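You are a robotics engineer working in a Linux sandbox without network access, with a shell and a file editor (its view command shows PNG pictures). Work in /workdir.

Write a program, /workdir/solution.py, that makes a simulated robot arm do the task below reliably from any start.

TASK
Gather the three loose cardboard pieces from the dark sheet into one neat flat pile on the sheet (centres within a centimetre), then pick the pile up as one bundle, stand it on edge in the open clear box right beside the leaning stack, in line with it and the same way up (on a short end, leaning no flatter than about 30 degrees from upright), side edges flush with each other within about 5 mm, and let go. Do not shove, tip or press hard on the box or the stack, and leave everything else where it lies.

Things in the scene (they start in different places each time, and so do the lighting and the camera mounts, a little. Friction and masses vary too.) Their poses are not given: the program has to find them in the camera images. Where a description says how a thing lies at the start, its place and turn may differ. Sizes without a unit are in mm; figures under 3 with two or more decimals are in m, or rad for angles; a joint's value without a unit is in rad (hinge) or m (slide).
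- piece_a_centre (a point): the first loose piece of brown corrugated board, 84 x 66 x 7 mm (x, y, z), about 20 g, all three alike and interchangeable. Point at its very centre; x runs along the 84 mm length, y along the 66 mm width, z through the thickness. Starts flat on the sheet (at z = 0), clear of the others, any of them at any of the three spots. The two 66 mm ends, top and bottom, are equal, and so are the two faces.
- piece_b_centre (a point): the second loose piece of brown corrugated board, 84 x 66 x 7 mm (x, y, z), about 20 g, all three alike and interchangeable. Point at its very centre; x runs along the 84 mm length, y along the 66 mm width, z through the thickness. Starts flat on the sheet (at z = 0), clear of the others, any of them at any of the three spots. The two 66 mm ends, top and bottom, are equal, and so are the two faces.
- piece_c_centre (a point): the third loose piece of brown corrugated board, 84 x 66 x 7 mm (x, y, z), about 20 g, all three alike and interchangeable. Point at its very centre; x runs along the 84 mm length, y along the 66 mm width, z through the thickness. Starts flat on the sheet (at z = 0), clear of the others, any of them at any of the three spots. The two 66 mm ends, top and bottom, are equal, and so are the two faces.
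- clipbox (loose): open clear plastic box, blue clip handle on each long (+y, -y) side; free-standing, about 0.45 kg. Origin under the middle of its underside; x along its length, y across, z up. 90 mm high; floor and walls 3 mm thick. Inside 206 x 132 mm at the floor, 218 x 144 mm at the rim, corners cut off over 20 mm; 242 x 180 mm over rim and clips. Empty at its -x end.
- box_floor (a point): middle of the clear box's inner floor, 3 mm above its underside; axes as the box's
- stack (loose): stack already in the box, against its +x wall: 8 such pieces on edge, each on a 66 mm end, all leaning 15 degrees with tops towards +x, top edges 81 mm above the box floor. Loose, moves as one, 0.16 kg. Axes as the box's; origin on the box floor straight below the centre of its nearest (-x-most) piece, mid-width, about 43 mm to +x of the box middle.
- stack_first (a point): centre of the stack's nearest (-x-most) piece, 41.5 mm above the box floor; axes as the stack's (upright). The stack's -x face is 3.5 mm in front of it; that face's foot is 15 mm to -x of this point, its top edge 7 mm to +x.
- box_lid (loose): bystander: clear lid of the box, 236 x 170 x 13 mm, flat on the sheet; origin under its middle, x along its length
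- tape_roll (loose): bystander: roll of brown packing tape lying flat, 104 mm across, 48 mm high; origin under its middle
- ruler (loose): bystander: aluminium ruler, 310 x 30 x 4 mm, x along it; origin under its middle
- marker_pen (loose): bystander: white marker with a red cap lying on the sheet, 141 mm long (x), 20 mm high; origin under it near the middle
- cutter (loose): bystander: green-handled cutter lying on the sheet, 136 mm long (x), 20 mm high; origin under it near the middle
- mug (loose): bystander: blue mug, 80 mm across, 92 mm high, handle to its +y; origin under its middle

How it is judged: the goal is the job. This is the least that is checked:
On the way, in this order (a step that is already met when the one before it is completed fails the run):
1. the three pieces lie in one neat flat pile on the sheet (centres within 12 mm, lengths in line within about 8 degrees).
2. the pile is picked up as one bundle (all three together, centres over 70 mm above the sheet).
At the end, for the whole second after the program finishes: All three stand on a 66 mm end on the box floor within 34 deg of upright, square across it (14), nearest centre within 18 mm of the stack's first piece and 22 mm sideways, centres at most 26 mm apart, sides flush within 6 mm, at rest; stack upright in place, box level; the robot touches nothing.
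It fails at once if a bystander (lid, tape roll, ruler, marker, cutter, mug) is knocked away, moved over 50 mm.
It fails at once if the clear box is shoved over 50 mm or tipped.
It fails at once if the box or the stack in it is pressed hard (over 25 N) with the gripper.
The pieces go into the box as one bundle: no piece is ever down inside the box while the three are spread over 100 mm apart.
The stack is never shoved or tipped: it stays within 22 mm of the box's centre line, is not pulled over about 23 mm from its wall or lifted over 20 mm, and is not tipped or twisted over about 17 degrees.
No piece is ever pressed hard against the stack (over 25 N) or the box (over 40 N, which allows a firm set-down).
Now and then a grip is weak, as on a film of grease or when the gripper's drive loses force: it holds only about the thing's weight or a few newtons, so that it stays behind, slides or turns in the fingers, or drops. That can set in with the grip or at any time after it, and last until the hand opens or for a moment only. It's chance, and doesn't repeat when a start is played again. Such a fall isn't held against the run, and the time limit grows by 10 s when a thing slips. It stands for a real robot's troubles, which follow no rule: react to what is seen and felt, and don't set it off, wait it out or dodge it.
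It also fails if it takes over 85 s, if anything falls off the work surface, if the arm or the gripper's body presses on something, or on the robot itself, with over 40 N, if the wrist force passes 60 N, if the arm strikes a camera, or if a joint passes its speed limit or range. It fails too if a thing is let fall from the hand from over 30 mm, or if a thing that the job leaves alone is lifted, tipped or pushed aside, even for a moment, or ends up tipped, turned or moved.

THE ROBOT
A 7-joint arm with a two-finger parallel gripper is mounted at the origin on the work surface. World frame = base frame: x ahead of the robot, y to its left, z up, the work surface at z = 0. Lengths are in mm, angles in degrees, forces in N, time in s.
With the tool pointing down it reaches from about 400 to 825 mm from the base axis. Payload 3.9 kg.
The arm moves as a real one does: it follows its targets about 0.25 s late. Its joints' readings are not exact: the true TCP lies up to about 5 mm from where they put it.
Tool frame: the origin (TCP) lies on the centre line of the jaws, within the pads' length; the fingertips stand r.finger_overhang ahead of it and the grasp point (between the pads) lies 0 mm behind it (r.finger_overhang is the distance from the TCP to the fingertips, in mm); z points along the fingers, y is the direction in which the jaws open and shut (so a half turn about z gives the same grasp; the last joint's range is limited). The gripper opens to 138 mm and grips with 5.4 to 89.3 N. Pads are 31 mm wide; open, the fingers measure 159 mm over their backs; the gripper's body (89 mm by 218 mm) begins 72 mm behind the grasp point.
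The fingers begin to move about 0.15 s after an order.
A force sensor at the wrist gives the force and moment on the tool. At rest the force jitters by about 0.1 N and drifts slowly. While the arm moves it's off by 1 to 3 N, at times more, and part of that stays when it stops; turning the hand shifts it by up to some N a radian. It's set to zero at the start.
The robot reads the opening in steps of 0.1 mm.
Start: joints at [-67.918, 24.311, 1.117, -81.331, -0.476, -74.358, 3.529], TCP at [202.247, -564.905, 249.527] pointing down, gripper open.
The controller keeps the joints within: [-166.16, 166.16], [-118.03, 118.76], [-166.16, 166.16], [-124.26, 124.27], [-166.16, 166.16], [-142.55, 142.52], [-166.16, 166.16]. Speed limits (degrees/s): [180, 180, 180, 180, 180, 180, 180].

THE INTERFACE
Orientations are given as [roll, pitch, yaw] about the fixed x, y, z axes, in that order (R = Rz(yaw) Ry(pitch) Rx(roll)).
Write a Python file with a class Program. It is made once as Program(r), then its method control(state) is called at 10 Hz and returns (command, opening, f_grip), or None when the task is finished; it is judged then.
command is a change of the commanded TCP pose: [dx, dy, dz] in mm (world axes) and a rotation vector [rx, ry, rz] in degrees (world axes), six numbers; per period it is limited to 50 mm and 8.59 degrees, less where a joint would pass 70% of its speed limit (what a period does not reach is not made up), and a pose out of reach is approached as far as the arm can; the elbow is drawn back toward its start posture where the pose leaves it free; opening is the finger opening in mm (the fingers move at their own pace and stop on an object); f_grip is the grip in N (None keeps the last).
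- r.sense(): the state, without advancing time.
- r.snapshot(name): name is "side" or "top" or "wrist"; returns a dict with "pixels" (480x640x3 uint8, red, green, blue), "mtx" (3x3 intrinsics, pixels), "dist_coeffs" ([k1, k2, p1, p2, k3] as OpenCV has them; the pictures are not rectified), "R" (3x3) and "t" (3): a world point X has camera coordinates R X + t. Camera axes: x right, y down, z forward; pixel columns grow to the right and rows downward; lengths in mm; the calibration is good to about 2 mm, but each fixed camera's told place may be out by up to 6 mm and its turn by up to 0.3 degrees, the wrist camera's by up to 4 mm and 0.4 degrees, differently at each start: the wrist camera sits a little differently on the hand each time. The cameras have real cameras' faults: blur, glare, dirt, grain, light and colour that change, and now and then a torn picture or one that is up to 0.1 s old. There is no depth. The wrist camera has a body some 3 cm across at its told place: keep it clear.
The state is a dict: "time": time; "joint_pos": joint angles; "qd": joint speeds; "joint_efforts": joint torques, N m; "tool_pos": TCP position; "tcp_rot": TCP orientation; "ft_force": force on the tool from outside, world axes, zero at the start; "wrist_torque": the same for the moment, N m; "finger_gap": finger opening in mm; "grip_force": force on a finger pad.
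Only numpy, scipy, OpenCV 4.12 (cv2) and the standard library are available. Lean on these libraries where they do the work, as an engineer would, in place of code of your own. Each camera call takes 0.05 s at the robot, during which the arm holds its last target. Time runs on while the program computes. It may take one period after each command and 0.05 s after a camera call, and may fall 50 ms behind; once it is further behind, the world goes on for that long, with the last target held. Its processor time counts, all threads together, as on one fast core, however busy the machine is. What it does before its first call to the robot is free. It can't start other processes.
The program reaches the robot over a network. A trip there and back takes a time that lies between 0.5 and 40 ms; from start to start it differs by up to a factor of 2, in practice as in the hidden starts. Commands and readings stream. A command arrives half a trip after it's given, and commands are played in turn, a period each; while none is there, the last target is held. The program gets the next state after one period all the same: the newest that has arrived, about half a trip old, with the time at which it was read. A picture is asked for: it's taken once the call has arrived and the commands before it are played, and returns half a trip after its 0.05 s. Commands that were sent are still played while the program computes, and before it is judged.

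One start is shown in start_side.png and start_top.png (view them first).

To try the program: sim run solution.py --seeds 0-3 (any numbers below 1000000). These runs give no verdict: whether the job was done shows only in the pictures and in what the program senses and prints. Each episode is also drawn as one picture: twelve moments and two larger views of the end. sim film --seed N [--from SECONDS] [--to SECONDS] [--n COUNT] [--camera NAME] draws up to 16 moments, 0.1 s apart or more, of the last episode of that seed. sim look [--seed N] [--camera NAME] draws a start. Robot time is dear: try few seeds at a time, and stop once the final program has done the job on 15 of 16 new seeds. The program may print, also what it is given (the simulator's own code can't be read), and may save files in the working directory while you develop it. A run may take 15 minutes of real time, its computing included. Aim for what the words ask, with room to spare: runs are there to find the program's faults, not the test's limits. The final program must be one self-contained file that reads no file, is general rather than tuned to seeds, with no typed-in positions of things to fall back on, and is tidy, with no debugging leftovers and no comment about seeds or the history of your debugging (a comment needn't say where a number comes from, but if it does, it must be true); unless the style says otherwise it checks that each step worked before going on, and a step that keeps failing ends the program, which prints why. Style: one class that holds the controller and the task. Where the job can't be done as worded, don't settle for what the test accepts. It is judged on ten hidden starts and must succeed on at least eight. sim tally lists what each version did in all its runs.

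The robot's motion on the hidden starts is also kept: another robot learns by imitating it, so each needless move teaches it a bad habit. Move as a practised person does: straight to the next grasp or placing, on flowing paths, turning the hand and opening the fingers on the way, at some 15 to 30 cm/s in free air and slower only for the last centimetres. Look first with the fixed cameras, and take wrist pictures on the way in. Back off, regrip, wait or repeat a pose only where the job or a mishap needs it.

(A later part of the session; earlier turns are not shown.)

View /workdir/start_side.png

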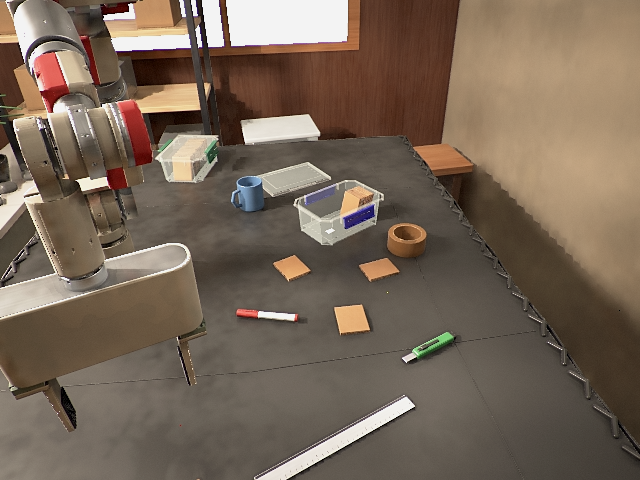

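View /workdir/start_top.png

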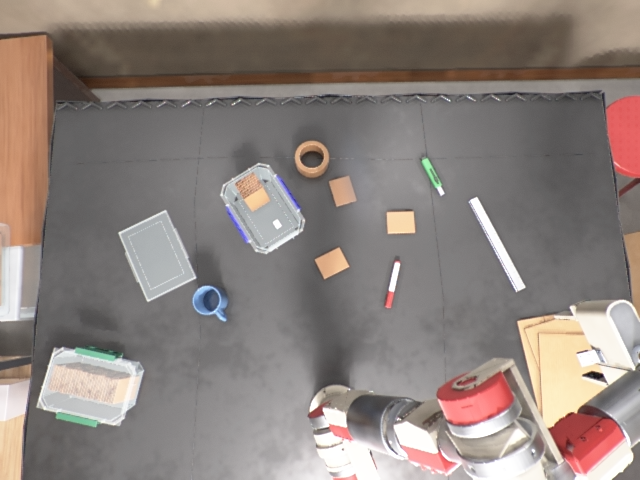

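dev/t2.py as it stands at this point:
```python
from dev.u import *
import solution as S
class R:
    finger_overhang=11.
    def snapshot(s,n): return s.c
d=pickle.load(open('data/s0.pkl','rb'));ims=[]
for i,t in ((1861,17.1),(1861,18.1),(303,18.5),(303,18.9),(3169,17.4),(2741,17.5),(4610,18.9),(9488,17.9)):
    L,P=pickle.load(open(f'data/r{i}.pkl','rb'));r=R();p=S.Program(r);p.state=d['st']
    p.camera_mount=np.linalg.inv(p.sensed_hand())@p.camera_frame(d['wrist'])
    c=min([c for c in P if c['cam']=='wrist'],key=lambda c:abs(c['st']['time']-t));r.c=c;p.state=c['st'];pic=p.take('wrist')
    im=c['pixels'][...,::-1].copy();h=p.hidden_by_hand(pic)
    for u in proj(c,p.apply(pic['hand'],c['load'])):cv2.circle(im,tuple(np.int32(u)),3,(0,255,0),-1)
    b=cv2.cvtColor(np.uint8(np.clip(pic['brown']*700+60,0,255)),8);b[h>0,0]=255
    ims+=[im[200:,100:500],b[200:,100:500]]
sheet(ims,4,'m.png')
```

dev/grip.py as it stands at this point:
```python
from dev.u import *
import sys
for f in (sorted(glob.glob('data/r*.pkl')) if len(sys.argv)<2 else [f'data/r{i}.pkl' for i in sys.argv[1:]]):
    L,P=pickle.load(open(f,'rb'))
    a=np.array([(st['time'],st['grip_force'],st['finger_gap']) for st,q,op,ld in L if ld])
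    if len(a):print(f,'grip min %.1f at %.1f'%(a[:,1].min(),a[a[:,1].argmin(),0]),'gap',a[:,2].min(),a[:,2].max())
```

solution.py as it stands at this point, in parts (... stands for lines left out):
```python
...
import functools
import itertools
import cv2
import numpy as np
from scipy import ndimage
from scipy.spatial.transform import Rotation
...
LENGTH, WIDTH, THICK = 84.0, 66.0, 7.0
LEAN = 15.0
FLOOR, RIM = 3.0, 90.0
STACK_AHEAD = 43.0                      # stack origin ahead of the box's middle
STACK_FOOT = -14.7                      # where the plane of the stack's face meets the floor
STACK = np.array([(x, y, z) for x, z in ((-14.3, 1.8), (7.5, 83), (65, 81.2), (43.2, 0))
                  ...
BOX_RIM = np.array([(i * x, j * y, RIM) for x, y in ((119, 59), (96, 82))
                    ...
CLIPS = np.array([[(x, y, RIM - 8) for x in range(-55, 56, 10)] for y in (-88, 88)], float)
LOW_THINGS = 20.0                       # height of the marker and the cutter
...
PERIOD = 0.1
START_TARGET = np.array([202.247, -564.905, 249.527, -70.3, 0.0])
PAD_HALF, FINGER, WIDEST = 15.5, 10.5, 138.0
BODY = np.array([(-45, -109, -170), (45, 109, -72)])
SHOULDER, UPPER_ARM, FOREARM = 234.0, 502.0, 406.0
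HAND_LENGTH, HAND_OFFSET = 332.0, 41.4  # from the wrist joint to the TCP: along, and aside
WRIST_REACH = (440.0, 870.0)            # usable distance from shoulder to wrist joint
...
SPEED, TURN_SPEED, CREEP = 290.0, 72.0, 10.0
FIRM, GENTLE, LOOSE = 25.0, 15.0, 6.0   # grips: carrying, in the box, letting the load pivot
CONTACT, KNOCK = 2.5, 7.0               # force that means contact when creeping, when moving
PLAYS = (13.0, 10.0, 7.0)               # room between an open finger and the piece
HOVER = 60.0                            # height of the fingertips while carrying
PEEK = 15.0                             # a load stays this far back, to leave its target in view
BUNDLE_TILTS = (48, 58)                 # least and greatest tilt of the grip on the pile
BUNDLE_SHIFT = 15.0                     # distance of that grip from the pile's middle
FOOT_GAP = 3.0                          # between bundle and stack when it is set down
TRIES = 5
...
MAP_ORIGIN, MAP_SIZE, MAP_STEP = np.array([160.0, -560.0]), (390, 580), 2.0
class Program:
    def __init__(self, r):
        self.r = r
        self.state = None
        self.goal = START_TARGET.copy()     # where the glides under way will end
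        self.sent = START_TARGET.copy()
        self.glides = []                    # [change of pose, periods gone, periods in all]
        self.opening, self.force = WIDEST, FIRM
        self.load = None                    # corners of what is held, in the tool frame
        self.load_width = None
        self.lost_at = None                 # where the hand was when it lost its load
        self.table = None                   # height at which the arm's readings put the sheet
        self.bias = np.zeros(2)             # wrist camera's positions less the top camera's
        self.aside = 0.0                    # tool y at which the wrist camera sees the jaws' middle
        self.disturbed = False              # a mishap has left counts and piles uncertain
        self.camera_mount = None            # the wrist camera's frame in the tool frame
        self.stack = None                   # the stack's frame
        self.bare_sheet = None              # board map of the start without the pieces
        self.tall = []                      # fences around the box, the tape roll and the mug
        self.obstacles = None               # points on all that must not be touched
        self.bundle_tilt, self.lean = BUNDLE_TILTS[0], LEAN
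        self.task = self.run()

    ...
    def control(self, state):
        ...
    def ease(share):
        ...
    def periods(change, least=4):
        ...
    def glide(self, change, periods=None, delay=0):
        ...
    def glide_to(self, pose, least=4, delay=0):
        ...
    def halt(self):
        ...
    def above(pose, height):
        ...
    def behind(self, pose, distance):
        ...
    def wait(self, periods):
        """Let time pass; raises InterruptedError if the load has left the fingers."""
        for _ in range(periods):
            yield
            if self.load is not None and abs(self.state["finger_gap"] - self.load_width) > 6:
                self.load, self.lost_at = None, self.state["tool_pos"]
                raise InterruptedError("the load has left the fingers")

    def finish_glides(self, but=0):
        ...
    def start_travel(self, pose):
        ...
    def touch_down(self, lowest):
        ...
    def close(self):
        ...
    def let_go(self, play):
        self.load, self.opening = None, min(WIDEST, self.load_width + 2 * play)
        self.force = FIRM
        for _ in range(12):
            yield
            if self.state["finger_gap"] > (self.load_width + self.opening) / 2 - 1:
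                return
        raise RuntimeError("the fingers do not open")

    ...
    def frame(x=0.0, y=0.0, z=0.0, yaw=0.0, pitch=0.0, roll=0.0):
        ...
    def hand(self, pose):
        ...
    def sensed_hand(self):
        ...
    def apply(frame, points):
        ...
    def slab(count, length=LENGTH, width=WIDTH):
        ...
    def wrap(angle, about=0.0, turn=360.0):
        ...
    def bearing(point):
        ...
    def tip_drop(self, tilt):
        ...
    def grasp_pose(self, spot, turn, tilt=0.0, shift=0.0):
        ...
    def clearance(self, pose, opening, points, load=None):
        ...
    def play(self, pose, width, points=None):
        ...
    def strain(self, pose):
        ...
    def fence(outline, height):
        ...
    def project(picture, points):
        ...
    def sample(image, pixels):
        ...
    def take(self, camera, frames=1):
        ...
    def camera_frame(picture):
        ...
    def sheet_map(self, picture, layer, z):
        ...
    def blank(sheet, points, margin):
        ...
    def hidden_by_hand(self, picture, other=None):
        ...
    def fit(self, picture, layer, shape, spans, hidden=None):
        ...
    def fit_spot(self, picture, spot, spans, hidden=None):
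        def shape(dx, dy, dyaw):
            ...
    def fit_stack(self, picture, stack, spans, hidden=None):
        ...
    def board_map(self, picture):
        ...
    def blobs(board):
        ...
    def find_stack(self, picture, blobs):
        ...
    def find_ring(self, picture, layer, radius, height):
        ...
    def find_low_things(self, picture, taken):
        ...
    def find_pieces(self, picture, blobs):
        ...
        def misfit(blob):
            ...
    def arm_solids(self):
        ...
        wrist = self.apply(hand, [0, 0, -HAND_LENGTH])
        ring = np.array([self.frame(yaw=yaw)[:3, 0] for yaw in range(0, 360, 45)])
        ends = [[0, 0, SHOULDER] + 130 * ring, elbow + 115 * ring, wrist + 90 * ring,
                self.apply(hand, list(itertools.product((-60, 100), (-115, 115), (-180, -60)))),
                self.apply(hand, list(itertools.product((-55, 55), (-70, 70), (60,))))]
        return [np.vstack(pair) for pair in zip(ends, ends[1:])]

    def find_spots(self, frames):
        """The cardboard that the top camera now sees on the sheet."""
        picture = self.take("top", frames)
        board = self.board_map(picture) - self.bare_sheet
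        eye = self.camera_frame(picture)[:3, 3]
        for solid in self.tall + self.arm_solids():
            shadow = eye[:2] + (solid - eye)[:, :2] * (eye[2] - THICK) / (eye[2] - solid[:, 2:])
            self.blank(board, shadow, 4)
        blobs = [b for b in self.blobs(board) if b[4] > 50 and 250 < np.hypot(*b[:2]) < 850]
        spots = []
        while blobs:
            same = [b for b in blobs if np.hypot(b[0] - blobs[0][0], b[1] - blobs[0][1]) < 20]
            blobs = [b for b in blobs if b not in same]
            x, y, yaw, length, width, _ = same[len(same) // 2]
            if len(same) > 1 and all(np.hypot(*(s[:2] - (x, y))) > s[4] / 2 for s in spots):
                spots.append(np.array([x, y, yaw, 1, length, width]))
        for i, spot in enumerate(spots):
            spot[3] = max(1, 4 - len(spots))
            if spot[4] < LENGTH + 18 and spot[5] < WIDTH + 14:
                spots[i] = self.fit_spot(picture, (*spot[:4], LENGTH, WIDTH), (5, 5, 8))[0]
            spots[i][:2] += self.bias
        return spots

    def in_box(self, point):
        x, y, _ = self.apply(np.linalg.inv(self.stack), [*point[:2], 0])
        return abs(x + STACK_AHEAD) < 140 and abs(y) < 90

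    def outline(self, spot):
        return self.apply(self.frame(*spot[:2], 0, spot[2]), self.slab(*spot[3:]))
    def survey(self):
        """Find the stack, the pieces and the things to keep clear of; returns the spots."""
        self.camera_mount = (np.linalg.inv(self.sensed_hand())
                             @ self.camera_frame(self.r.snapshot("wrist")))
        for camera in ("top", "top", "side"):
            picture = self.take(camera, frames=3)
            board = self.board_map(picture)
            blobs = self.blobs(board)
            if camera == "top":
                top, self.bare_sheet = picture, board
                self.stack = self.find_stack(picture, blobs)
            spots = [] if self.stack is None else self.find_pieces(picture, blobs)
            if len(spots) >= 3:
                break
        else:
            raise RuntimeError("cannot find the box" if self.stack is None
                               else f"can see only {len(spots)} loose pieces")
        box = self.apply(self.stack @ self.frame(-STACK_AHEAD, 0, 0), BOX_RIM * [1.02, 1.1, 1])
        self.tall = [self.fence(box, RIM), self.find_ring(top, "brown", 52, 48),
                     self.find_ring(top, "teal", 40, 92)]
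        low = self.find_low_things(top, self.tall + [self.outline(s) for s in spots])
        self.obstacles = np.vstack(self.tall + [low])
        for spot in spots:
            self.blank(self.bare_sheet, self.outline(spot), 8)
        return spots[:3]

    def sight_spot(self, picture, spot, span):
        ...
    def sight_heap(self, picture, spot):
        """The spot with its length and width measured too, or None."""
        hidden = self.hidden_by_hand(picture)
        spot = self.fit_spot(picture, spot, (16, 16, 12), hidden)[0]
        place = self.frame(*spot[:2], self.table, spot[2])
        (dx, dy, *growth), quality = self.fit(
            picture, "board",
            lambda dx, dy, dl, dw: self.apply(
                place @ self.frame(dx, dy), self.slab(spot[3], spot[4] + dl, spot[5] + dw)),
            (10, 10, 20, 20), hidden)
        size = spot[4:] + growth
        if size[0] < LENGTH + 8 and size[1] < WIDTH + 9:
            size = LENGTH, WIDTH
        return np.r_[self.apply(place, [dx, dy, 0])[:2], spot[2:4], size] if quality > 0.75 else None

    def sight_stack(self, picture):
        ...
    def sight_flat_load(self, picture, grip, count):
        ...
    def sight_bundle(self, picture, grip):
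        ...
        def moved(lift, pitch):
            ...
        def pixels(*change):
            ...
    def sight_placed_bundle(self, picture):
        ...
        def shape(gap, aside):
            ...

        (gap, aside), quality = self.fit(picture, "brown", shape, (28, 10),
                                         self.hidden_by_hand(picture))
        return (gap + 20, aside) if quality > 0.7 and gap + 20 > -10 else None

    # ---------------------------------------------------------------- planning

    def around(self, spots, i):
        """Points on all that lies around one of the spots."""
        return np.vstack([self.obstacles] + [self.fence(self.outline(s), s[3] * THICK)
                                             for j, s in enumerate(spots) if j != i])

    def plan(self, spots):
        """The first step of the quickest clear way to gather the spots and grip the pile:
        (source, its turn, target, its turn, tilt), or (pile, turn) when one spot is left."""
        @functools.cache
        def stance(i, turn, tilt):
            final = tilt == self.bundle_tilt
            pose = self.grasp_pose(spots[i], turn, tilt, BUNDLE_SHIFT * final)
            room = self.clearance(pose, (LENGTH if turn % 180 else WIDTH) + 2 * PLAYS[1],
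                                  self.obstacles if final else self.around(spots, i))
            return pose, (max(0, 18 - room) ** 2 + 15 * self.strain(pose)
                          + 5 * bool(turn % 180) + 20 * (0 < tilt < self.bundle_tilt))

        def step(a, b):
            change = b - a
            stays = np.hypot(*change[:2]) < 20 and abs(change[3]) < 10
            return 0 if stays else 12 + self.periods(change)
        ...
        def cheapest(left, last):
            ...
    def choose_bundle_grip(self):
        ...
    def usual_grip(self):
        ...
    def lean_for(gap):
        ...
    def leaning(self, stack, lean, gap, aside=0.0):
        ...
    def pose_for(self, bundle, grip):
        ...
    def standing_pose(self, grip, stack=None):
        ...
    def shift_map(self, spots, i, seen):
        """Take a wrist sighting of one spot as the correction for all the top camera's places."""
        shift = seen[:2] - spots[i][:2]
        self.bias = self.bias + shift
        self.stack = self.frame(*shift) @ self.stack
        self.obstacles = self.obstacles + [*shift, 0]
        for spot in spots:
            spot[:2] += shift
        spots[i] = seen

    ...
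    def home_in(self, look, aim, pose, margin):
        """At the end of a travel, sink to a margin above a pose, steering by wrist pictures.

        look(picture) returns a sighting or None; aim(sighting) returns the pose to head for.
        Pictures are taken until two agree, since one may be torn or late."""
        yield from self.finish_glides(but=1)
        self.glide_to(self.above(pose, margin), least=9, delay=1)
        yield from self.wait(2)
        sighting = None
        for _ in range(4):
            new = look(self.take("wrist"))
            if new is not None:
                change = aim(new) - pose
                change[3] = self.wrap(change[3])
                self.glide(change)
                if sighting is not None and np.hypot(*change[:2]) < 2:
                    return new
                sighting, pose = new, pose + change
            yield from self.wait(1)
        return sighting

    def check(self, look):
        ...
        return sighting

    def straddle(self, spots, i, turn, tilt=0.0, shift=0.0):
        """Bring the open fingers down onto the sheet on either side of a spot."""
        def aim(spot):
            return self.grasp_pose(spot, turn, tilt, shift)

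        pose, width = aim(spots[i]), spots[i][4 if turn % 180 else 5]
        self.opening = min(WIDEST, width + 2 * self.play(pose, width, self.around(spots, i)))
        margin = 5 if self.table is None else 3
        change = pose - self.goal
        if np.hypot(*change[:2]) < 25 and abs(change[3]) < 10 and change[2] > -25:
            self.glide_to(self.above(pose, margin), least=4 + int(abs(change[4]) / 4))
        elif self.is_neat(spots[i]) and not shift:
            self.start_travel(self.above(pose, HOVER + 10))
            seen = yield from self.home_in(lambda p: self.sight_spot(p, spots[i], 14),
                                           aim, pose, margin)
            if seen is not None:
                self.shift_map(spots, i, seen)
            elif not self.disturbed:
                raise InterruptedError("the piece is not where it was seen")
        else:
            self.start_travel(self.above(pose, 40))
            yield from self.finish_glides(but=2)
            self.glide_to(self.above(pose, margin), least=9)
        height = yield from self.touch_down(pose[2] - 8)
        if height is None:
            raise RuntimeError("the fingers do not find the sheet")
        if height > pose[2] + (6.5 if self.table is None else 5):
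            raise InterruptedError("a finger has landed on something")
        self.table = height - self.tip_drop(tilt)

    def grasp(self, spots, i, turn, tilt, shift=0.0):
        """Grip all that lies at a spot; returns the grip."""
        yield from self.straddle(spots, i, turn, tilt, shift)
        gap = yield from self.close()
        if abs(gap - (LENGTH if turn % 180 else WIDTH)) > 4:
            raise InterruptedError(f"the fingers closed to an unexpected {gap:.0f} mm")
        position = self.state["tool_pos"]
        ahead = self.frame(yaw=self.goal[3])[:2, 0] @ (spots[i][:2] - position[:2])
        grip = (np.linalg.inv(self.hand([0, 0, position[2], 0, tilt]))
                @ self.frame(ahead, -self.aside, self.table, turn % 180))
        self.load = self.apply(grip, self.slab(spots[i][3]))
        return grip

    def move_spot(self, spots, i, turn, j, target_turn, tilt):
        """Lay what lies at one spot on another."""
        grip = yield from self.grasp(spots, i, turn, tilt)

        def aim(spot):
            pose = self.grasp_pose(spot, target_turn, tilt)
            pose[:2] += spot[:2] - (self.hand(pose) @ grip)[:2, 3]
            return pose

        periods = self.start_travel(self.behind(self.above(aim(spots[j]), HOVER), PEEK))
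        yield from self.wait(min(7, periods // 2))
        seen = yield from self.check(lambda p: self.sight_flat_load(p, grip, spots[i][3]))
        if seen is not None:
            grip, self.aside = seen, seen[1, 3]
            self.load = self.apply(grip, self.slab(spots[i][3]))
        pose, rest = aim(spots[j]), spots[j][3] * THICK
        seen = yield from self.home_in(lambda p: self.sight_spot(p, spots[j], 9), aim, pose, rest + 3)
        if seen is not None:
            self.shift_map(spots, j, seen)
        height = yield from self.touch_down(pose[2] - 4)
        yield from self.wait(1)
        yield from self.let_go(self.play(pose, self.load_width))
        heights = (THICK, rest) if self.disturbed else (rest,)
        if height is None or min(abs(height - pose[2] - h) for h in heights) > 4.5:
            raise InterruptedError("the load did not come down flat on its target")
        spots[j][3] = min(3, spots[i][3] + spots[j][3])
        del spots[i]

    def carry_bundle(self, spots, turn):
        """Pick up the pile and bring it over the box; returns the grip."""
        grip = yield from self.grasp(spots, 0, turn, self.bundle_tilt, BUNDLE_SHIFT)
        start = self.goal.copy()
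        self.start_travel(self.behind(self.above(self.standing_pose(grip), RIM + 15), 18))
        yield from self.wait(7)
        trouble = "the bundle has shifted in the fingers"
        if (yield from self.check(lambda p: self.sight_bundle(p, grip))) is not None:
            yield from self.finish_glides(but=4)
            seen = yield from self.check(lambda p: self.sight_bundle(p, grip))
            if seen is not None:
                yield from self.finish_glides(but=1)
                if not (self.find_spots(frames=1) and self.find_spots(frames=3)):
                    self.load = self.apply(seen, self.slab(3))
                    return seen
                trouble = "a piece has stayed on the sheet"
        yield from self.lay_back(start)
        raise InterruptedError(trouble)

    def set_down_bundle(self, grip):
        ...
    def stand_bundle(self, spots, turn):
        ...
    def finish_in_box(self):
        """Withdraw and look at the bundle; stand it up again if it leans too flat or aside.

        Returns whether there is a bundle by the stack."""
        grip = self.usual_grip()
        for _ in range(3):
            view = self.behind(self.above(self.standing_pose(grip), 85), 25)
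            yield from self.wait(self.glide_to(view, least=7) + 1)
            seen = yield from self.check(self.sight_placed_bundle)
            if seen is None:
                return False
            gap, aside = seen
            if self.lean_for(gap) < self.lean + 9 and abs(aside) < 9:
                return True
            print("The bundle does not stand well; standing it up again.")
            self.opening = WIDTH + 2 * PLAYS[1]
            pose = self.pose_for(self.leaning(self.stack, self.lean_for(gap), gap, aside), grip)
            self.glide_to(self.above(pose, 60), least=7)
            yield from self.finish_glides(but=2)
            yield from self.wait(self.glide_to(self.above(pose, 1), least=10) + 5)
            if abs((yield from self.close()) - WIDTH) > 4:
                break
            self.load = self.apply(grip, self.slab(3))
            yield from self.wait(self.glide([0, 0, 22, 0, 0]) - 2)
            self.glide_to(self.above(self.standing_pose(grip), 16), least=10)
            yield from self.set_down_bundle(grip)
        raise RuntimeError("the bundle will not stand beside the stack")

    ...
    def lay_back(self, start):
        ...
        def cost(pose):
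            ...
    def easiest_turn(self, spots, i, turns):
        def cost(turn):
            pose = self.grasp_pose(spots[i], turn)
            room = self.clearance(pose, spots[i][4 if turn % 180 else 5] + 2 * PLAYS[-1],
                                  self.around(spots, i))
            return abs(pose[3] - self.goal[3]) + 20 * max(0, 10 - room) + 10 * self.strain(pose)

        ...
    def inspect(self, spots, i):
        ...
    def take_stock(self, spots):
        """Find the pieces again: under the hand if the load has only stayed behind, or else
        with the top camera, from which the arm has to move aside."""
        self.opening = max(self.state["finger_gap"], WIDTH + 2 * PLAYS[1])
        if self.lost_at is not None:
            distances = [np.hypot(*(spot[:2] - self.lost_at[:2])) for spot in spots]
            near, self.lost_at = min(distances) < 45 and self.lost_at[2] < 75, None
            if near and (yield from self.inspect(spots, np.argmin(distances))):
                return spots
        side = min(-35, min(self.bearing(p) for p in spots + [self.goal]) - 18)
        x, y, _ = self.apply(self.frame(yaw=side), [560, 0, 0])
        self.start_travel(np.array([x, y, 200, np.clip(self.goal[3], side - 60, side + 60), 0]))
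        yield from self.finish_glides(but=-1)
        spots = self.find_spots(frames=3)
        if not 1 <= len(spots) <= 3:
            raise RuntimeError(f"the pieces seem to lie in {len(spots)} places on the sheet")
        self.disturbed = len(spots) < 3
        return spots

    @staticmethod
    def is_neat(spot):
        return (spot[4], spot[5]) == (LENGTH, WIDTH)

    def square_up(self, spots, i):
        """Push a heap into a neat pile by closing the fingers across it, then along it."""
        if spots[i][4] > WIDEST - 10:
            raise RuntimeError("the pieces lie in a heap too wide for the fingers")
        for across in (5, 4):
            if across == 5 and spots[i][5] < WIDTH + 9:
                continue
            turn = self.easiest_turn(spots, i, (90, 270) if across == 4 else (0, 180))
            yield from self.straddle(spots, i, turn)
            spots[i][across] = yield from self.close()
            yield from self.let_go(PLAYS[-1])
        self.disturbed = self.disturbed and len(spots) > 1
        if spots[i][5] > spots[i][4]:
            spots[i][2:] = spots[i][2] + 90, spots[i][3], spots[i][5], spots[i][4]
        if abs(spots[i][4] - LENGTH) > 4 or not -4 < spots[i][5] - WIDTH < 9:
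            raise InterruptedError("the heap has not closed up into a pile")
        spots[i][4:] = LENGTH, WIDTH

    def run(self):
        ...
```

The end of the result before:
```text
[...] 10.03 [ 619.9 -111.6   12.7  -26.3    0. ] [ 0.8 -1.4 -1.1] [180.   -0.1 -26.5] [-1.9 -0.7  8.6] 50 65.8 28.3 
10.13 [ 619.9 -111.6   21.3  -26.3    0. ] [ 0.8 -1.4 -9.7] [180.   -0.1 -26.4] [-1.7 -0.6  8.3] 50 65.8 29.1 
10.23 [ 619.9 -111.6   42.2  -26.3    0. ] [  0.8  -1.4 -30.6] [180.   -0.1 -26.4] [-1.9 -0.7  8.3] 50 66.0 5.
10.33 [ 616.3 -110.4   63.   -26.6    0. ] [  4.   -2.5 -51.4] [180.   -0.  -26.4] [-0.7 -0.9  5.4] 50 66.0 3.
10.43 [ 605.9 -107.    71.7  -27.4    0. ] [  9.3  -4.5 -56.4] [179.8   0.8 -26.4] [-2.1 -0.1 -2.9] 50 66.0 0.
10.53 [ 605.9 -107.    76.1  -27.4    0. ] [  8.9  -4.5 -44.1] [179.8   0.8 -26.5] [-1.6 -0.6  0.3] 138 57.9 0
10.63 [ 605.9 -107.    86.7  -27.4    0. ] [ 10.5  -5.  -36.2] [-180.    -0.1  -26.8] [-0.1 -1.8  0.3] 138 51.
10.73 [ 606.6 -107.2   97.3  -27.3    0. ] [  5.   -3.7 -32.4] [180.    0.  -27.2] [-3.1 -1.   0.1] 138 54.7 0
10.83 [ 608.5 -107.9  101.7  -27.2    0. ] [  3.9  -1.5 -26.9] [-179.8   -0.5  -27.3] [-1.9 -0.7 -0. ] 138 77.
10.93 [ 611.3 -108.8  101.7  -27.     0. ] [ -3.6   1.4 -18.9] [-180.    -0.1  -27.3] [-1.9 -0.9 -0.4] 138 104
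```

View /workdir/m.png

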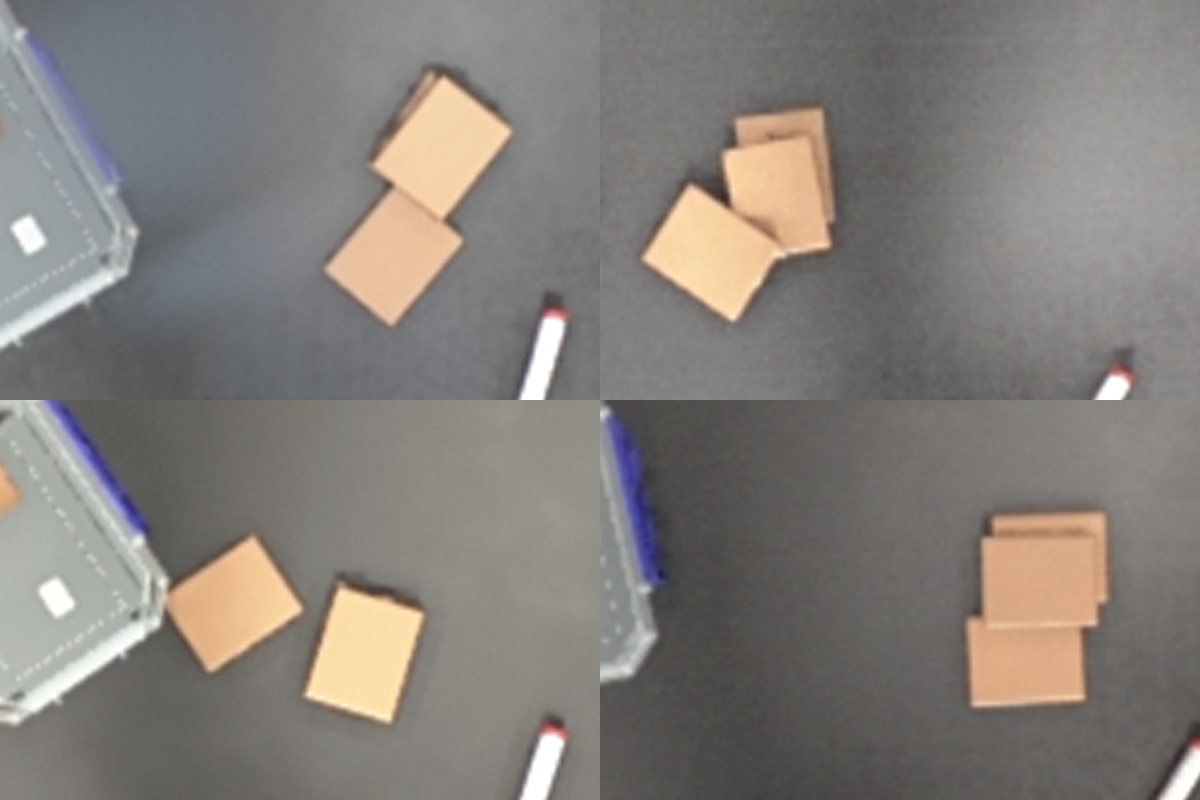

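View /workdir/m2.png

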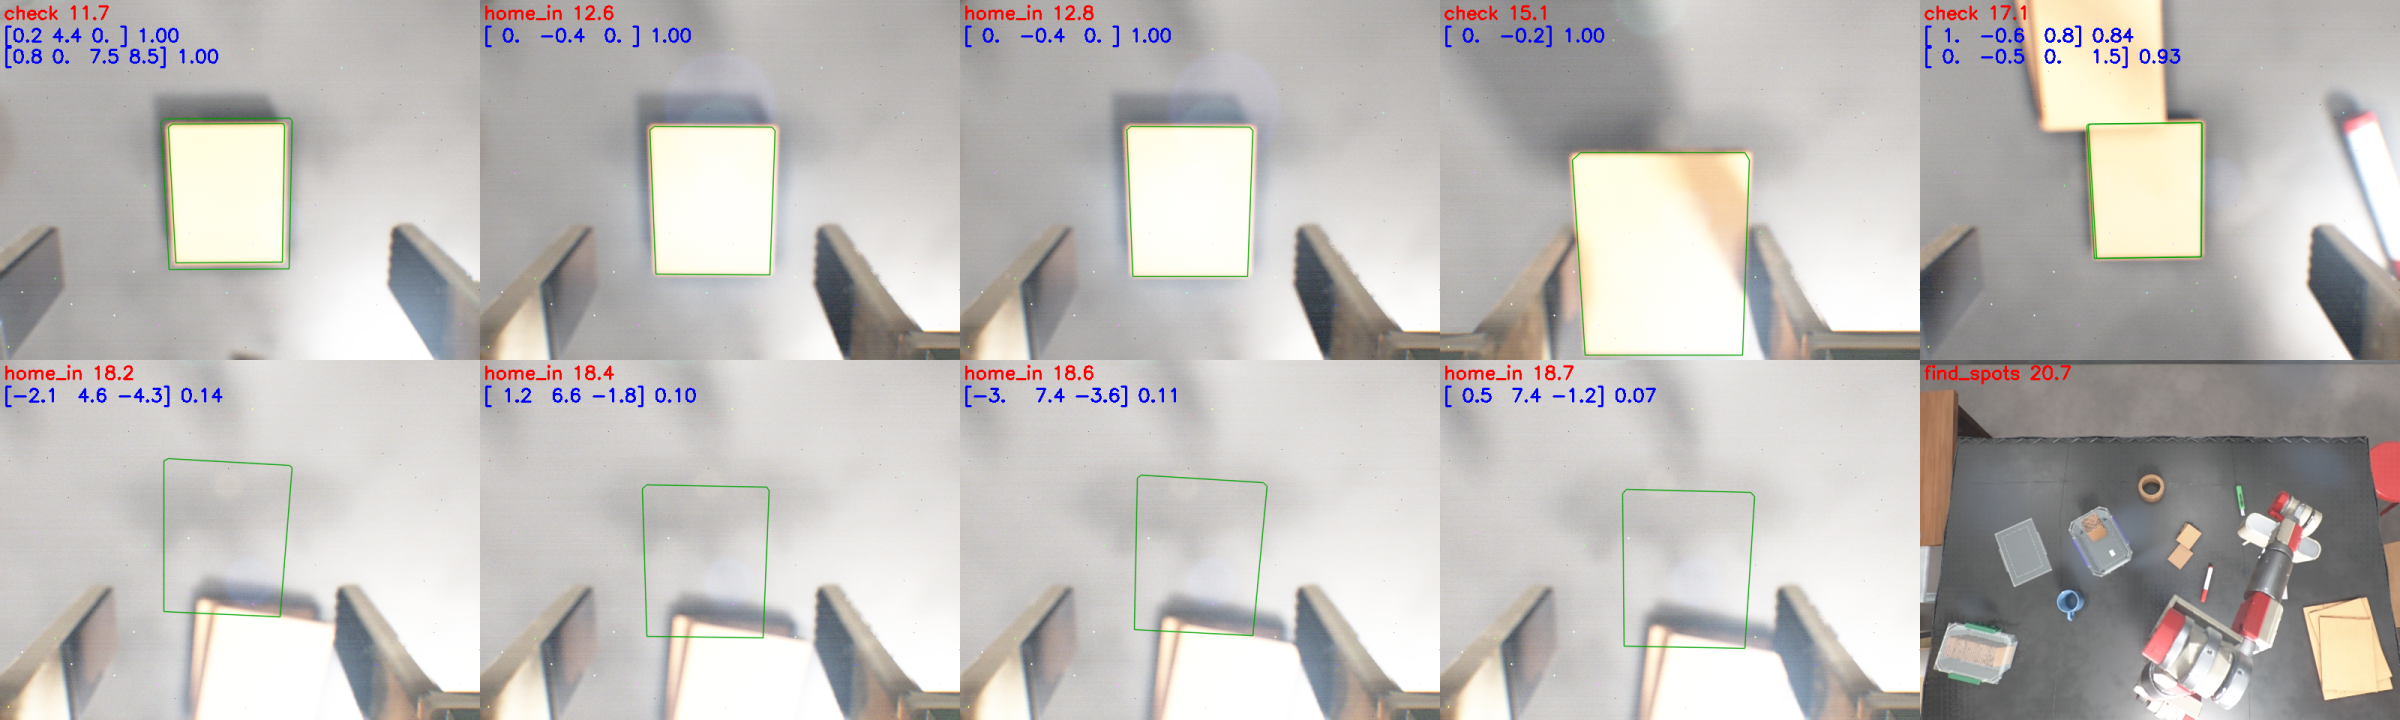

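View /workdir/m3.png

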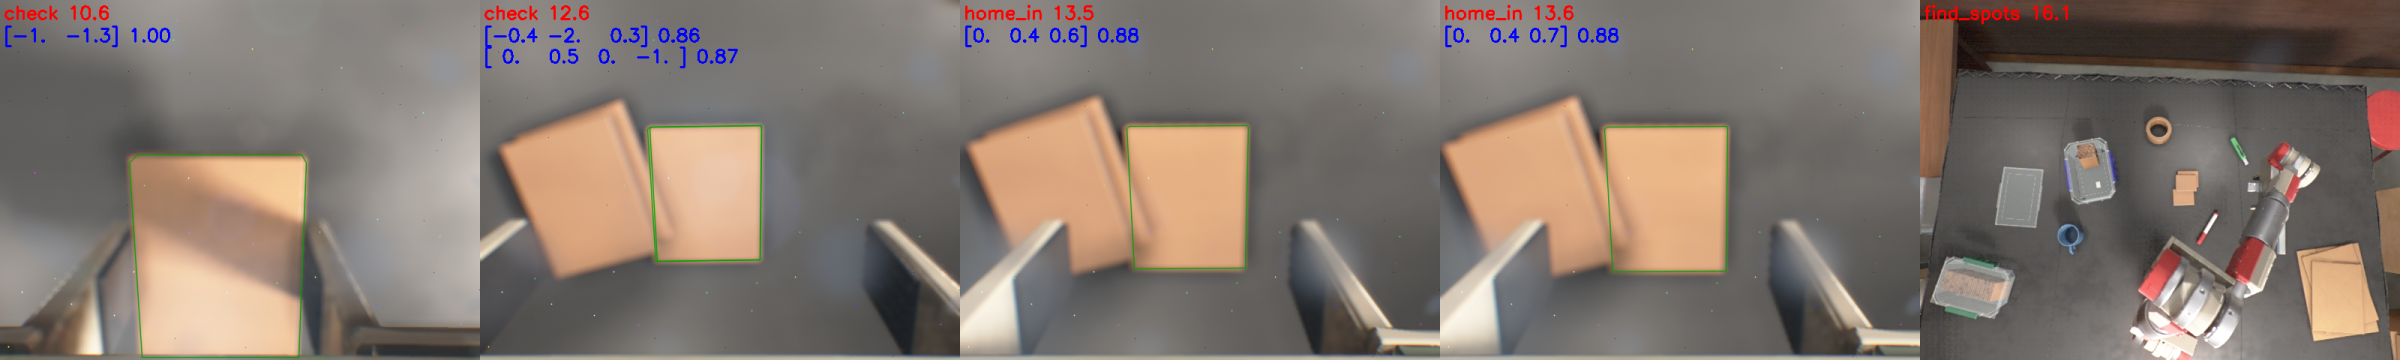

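```bash
cd /workdir; python3 - <<'E'
s=open('solution.py').read()
def rep(a,b):
    global s
    assert s.count(a)>=1,a
    s=s.replace(a,b)
def between(a,b,new):
    global s
    i=s.index(a);j=s.index(b,i) if b else len(s);s=s[:i]+new+s[j:]
between("    def find_spots","    def in_box",'''    def loose_board(self, picture):
        """Mask of the cardboard that a top picture shows on the sheet, away from the arm."""
        board = self.board_map(picture) - self.bare_sheet
        eye = self.camera_frame(picture)[:3, 3]
        for solid in self.tall + self.arm_solids():
            shadow = eye[:2] + (solid - eye)[:, :2] * (eye[2] - THICK) / (eye[2] - solid[:, 2:])
            self.blank(board, shadow, 0)
        mask = np.uint8(board > self.contrast / 2)
        cores = cv2.erode(mask, cv2.getStructuringElement(cv2.MORPH_ELLIPSE, (21, 21)))
        return np.float32(ndimage.binary_propagation(cores, mask=mask))

    @staticmethod
    def cover(mask):
        """Places (x, y, yaw) of up to three pieces that together explain a mask of the sheet."""
        left, top, width, height = cv2.boundingRect(np.uint8(mask))
        mask = np.pad(mask[top:top + height, left:left + width], 40)
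        rows, columns = MAP_STEP * np.mgrid[-32:33, -32:33]

        def beyond_edge(yaw):
            cos, sin = np.cos(np.radians(yaw)), np.sin(np.radians(yaw))
            return np.maximum(abs(cos * columns + sin * rows) - LENGTH / 2,
                              abs(cos * rows - sin * columns) - WIDTH / 2)

        def shares(image, kernels):
            return np.array([cv2.filter2D(image, -1, np.float32(k / k.sum())) for k in kernels])

        yaws = range(0, 180, 6)
        edges = np.array([beyond_edge(yaw) for yaw in yaws])
        fits = 4 * shares(mask, edges < 0) - shares(mask, (edges > 2) & (edges < 8))
        places = []
        while len(places) < 3:
            gain = shares(mask, edges < 0)
            k, row, column = np.unravel_index(np.argmax(gain + fits), gain.shape)
            if gain[k, row, column] < (0.06 if places else 0.6):
                break
            places.append((*(MAP_ORIGIN + MAP_STEP * np.array([left + column - 40, top + row - 40])),
                           yaws[k]))
            mask[row - 32:row + 33, column - 32:column + 33][edges[k] < 6] = 0
        return places

    def find_spots(self):
        """The pieces now on the sheet; those that lie mostly on each other form one heap."""
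        picture = self.take("top", frames=3)
        mask = self.loose_board(picture)
        spots = []
        for place in self.cover(mask) if mask.any() else []:
            piece = self.fit_spot(picture, (*place, 1, LENGTH, WIDTH), (4, 4, 6))[0]
            piece[:2] += self.bias
            heap = next((s for s in spots if np.hypot(*(s[:2] - piece[:2])) < 30), None)
            if heap is None:
                spots.append(piece)
                continue
            axes = self.frame(yaw=heap[2] + self.wrap(piece[2] - heap[2], 0, 180) / 2)
            corners = np.vstack([self.outline(heap), self.outline(piece)]) @ axes[:3, :3]
            heap[:2] = self.apply(axes, (corners.min(0) + corners.max(0)) / 2)[:2]
            heap[2], heap[4:] = self.bearing(axes[:, 0]), np.ptp(corners, axis=0)[:2]
        for spot in spots:
            spot[3] = 4 - len(spots)
        return spots

''')
rep('''        for spot in spots:
            self.blank(self.bare_sheet''','''        cells = (np.array(spots)[:, :2] - MAP_ORIGIN) / MAP_STEP
        self.contrast = self.sample(cv2.blur(self.bare_sheet, (15, 15)), cells[None]).mean()
        for spot in spots:
            self.blank(self.bare_sheet''')
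rep("        self.tall = []  ","        self.contrast = None                # value of a piece in the board map\n        self.tall = []  ")
rep('''if not (self.find_spots(frames=1) and self.find_spots(frames=3)):''','''if not all(self.loose_board(self.take("top", n)).any() for n in (1, 3)):''')
rep('''        size = spot[4:] + growth
        if size[0] < LENGTH + 8 and size[1] < WIDTH + 9:
            size = LENGTH, WIDTH
''','''        size = spot[4:] + growth
        excess = size - (LENGTH, WIDTH)
        if excess.max() - np.clip(excess.min(), 0, 7) < 5:      # glare swells both alike
            size = LENGTH, WIDTH
''')
between("    def around(","    def plan(",'''    def around(self, spots, i):
        """Points on all that lies around one of the spots, the other spots included."""
        points = [self.obstacles]
        grid = np.stack(np.meshgrid(*[np.linspace(-0.5, 0.5, 9)] * 2, [1]), -1).reshape(-1, 3)
        for other in spots[:i] + spots[i + 1:]:
            face = self.apply(self.frame(*other[:2], 0, other[2]), grid * [*other[4:], THICK])
            local = self.apply(np.linalg.inv(self.frame(*spots[i][:2], 0, spots[i][2])), face)
            points.append(face[(np.abs(local[:, :2]) > spots[i][4:] / 2 + 2).any(1)])
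        return np.vstack(points)

    @staticmethod
    def span(spot, turn):
        """The size of a spot between the fingers."""
        return spot[4] if turn % 180 else spot[5]

''')
rep("(LENGTH if turn % 180 else WIDTH) + 2 * PLAYS[1],","self.span(spots[i], turn) + 2 * PLAYS[1],")
rep("spots[i][4 if turn % 180 else 5]","self.span(spots[i], turn)")
rep("self.glide_to(self.above(pose, margin), least=9, delay=1)","self.glide_to(self.above(pose, margin), least=16 if self.disturbed else 9, delay=1)")
rep("            self.glide_to(self.above(pose, margin), least=9)","            self.glide_to(self.above(pose, margin), least=14 if self.disturbed else 8)")
rep('''        seen = yield from self.home_in(lambda p: self.sight_spot(p, spots[j], 9), aim, pose, rest + 3)''',
'''        seen = yield from self.home_in(
            lambda p: self.sight_spot(p, spots[j], 16 if self.disturbed else 9), aim, pose, rest + 3)''')
rep('''        heights = (THICK, rest) if self.disturbed else (rest,)
        if height is None or min(abs(height - pose[2] - h) for h in heights) > 4.5:
''','''        least, most = (THICK, 3 * THICK) if self.disturbed else (rest, rest)
        if height is None or not least - 4.5 < height - pose[2] < most + 4.5:
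''')
rep('''        spots[j][3] = min(3, spots[i][3] + spots[j][3])
''','''        spots[j][3] = min(3, spots[i][3] + spots[j][3])
        spots[j][4:] = np.maximum(spots[i][4:], spots[j][4:])
''')
rep('''            elif not self.disturbed:
                raise''','''            else:
                raise''')
rep("            if seen is not None:\n                self.shift_map(spots, i, seen)\n            else:\n                raise InterruptedError(\"the piece is not where it was seen\")\n",
"            if seen is None:\n                raise InterruptedError(\"the piece is not where it was seen\")\n            self.shift_map(spots, i, seen)\n")
rep('''        shift = seen[:2] - spots[i][:2]
''','''        shift = (seen[:2] - spots[i][:2]) * (not self.disturbed)
''')
rep('''        """Take a wrist sighting of one spot as the correction for all the top camera's places."""''','''        """Adopt a wrist sighting of a spot; unless things have fallen, it corrects all the top
        camera's places."""''')
between("        if self.lost_at is not None:","        side = min(-35",'''        source, self.source = self.source, None
        if source is not None and self.stayed_behind(spots[source]):
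            if (yield from self.inspect(spots, source)):
                self.disturbed |= not self.is_neat(spots[source])
                return spots
''')
rep('''self.stayed_behind(spots[source]):''','''np.linalg.norm(self.state["tool_pos"] - [*spots[source][:2], 30]) < 45:''')
rep("self.load, self.lost_at = None, self.state[\"tool_pos\"]","self.load = None")
rep("        self.lost_at = None                 # where the hand was when it lost its load\n","        self.source = None                  # index of the spot that the load came from\n")
rep('''        self.load = self.apply(grip, self.slab(spots[i][3]))
        return grip
''','''        self.load, self.source = self.apply(grip, self.slab(spots[i][3])), i
        return grip
''')
rep("        self.force = FIRM\n","        self.source, self.force = None, FIRM\n")
rep('''        spots = self.find_spots(frames=3)
        if not 1 <= len(spots) <= 3:
            raise RuntimeError(f"the pieces seem to lie in {len(spots)} places on the sheet")
        self.disturbed = len(spots) < 3
''','''        spots = self.find_spots()
        if not spots:
            raise RuntimeError("there are no pieces on the sheet, and no bundle by the stack")
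        self.disturbed = len(spots) < 3 or any(
            np.hypot(*(a[:2] - b[:2])) < 110 for a, b in itertools.combinations(spots, 2))
''')
rep("        self.opening = max(self.state[\"finger_gap\"], WIDTH + 2 * PLAYS[1])\n","        self.opening, self.force = max(self.state[\"finger_gap\"], WIDTH + 2 * PLAYS[1]), FIRM\n")
between("    def square_up",None,'''    def square_up(self, spots):
        """Push the last heap into a neat pile by closing the fingers across it, then along it."""
        heap = spots[0]
        if heap[4:].max() > WIDEST - 8:
            raise InterruptedError("the heap is too wide for the fingers")
        for turns, size, axis in (((0, 180), 5, 1), ((90, 270), 4, 0)):
            if size == 5 and heap[5] < WIDTH + 12:
                continue
            yield from self.straddle(spots, 0, self.easiest_turn(spots, 0, turns))
            heap[size] = yield from self.close()
            direction = self.frame(yaw=heap[2])[:2, axis]
            heap[:2] += direction * (direction @ (self.state["tool_pos"][:2] - heap[:2]))
            yield from self.let_go(PLAYS[-1])
        if heap[5] > heap[4]:
            heap[2], heap[4], heap[5] = heap[2] + 90, heap[5], heap[4]
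        if abs(heap[4] - LENGTH) > 4 or not -4 < heap[5] - WIDTH < 12:
            raise InterruptedError("the heap has not closed up into a pile")

    def run(self):
        spots = self.survey()
        self.choose_bundle_grip()
        for _ in range(TRIES):
            try:
                while len(spots) > 1:
                    yield from self.move_spot(spots, *self.plan(spots))
                if self.disturbed:
                    if not (yield from self.inspect(spots, 0)):
                        spots[0][4:] = np.minimum(spots[0][4:] + 15, WIDEST - 10)
                    if not self.is_neat(spots[0]):
                        yield from self.square_up(spots)
                    self.disturbed = False
                yield from self.stand_bundle(spots, self.plan(spots)[1])
            except InterruptedError as mishap:
                print(f"Mishap: {mishap}.")
                self.halt()
            if self.in_box(self.goal) and (yield from self.finish_in_box()):
                print("The bundle stands beside the stack.")
                return
            spots = yield from self.take_stock(spots)
        raise RuntimeError(f"the job has gone wrong {TRIES} times")
''')
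rep("TRIES = 5","TRIES = 6")
open('solution.py','w').write(s)
E
cat > dev/t_cover.py <<'E'
from dev.u import *
import solution as S,time,sys
class R:
    finger_overhang=11.
    def snapshot(s,n): return s.c[n]
d=pickle.load(open('data/s0.pkl','rb'));ims=[]
for i in sys.argv[1:]:
    L,P=pickle.load(open(f'data/r{i}.pkl','rb'));r=R();p=S.Program(r);p.state=d['st']
    r.c={'wrist':d['wrist'],'top':P[0]};p.survey()
    for c in P[1:]:
        if c['cam']!='top':continue
        r.c={'top':c};p.state=c['st'];t=time.process_time();m=p.loose_board(p.take('top'));t1=time.process_time();sp=p.find_spots();print(i,c['st']['time'],t1-t,time.process_time()-t1,p.contrast,sp)
        if not sp: continue
        im=rect(c,7,300,750,-350,250,1).copy();px=lambda P:np.int32(np.c_[(250-P[:,1]),(750-P[:,0])])
        for s in sp: cv2.polylines(im,[cv2.convexHull(px(p.outline(s)))],True,(0,255,0),1)
        ims.append(im)
sheet(ims,3,'m.png')
E
OMP_NUM_THREADS=1 python3 -m dev.t_cover 1861 9488 5617 3169 4593 5877 1901 8959 8805 7459
```

View /workdir/m.png

```text
1861 20.6833 0.014520617999999985 0.531414931 0.20929413 [array([459.14, -65.57, 139.95,   1.  ,  84.  ,  66.  ]), array([210.79, -36.33,  58.5 ,   1.  ,  84.  ,  66.  ]), array([ 541.44, -100.14,  145.05,    1.  ,   84.  ,   66.  ])]
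9488 22.1583 0.012804202999999958 0.35111883599999993 0.22253394 [array([459.41, 147.44,  53.92,   1.  ,  84.  ,  66.  ]), array([201.57, -27.36, 144.15,   1.  ,  84.  ,  66.  ]), array([523.97,  93.71,   4.42,   1.  ,  84.  ,  66.  ])]
5617 20.725 0.012327513999999873 0.31040591900000014 0.21127008 [array([460.7, -42.6, 162.3,   1. ,  84. ,  66. ]), array([497.83,  56.07, 123.97,   1.  ,  84.  ,  66.  ]), array([210.96, -40.58, 143.93,   1.  ,  84.  ,  66.  ])]
5617 35.275 0.013029042999999962 0.012402395000000066 0.21127008 []
3169 16.0917 0.012918092999999686 0.3130334130000003 0.24648894 [array([456.6 , -89.8 ,  91.65,   1.  ,  84.  ,  66.  ]), array([ 530.1 , -104.35,   89.92,    1.  ,   84.  ,   66.  ]), array([198.92, -32.55, 150.  ,   1.  ,  84.  ,  66.  ])]
4593 16.7667 0.013500276000000255 0.26310934099999983 0.12883955 [array([ 386.49, -166.67,   23.02,    2.  ,   84.  ,   66.  ]), array([ 203.77, -188.79,  125.62,    2.  ,   84.  ,   66.  ])]
4593 35.225 0.013857897000000285 0.29184810799999994 0.12883955 [array([ 390.25, -169.98,   23.02,    2.  ,   84.  ,   66.  ]), array([ 215.85, -297.47,  114.  ,    2.  ,   84.  ,   66.  ])]
5877 25.2667 0.013224656000000223 0.36909557699999995 0.23906863 [array([ 515.96, -173.69,   53.4 ,    1.  ,   84.  ,   66.  ]), array([211.25,  25.4 , 144.07,   1.  ,  84.  ,  66.  ]), array([248.67,  -2.37, 143.4 ,   1.  ,  84.  ,  66.  ])]
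5877 40.4417 0.01330367699999968 0.01264413500000039 0.23906863 []
1901 22.8583 0.012252466000000517 0.14226389400000006 0.26355532 [array([ 418.2 , -161.6 ,   89.47,    3.  ,   84.  ,   66.  ])]
1901 34.975 0.012486554000000538 0.013009152999999607 0.26355532 []
8959 22.9583 0.012691122999999749 0.012653025999999734 0.26937082 []
8805 23.575 0.01311773599999988 0.013415925999999523 0.2479838 []
7459 23.8667 0.013445725000000408 0.013866115999999984 0.24491473 []
```

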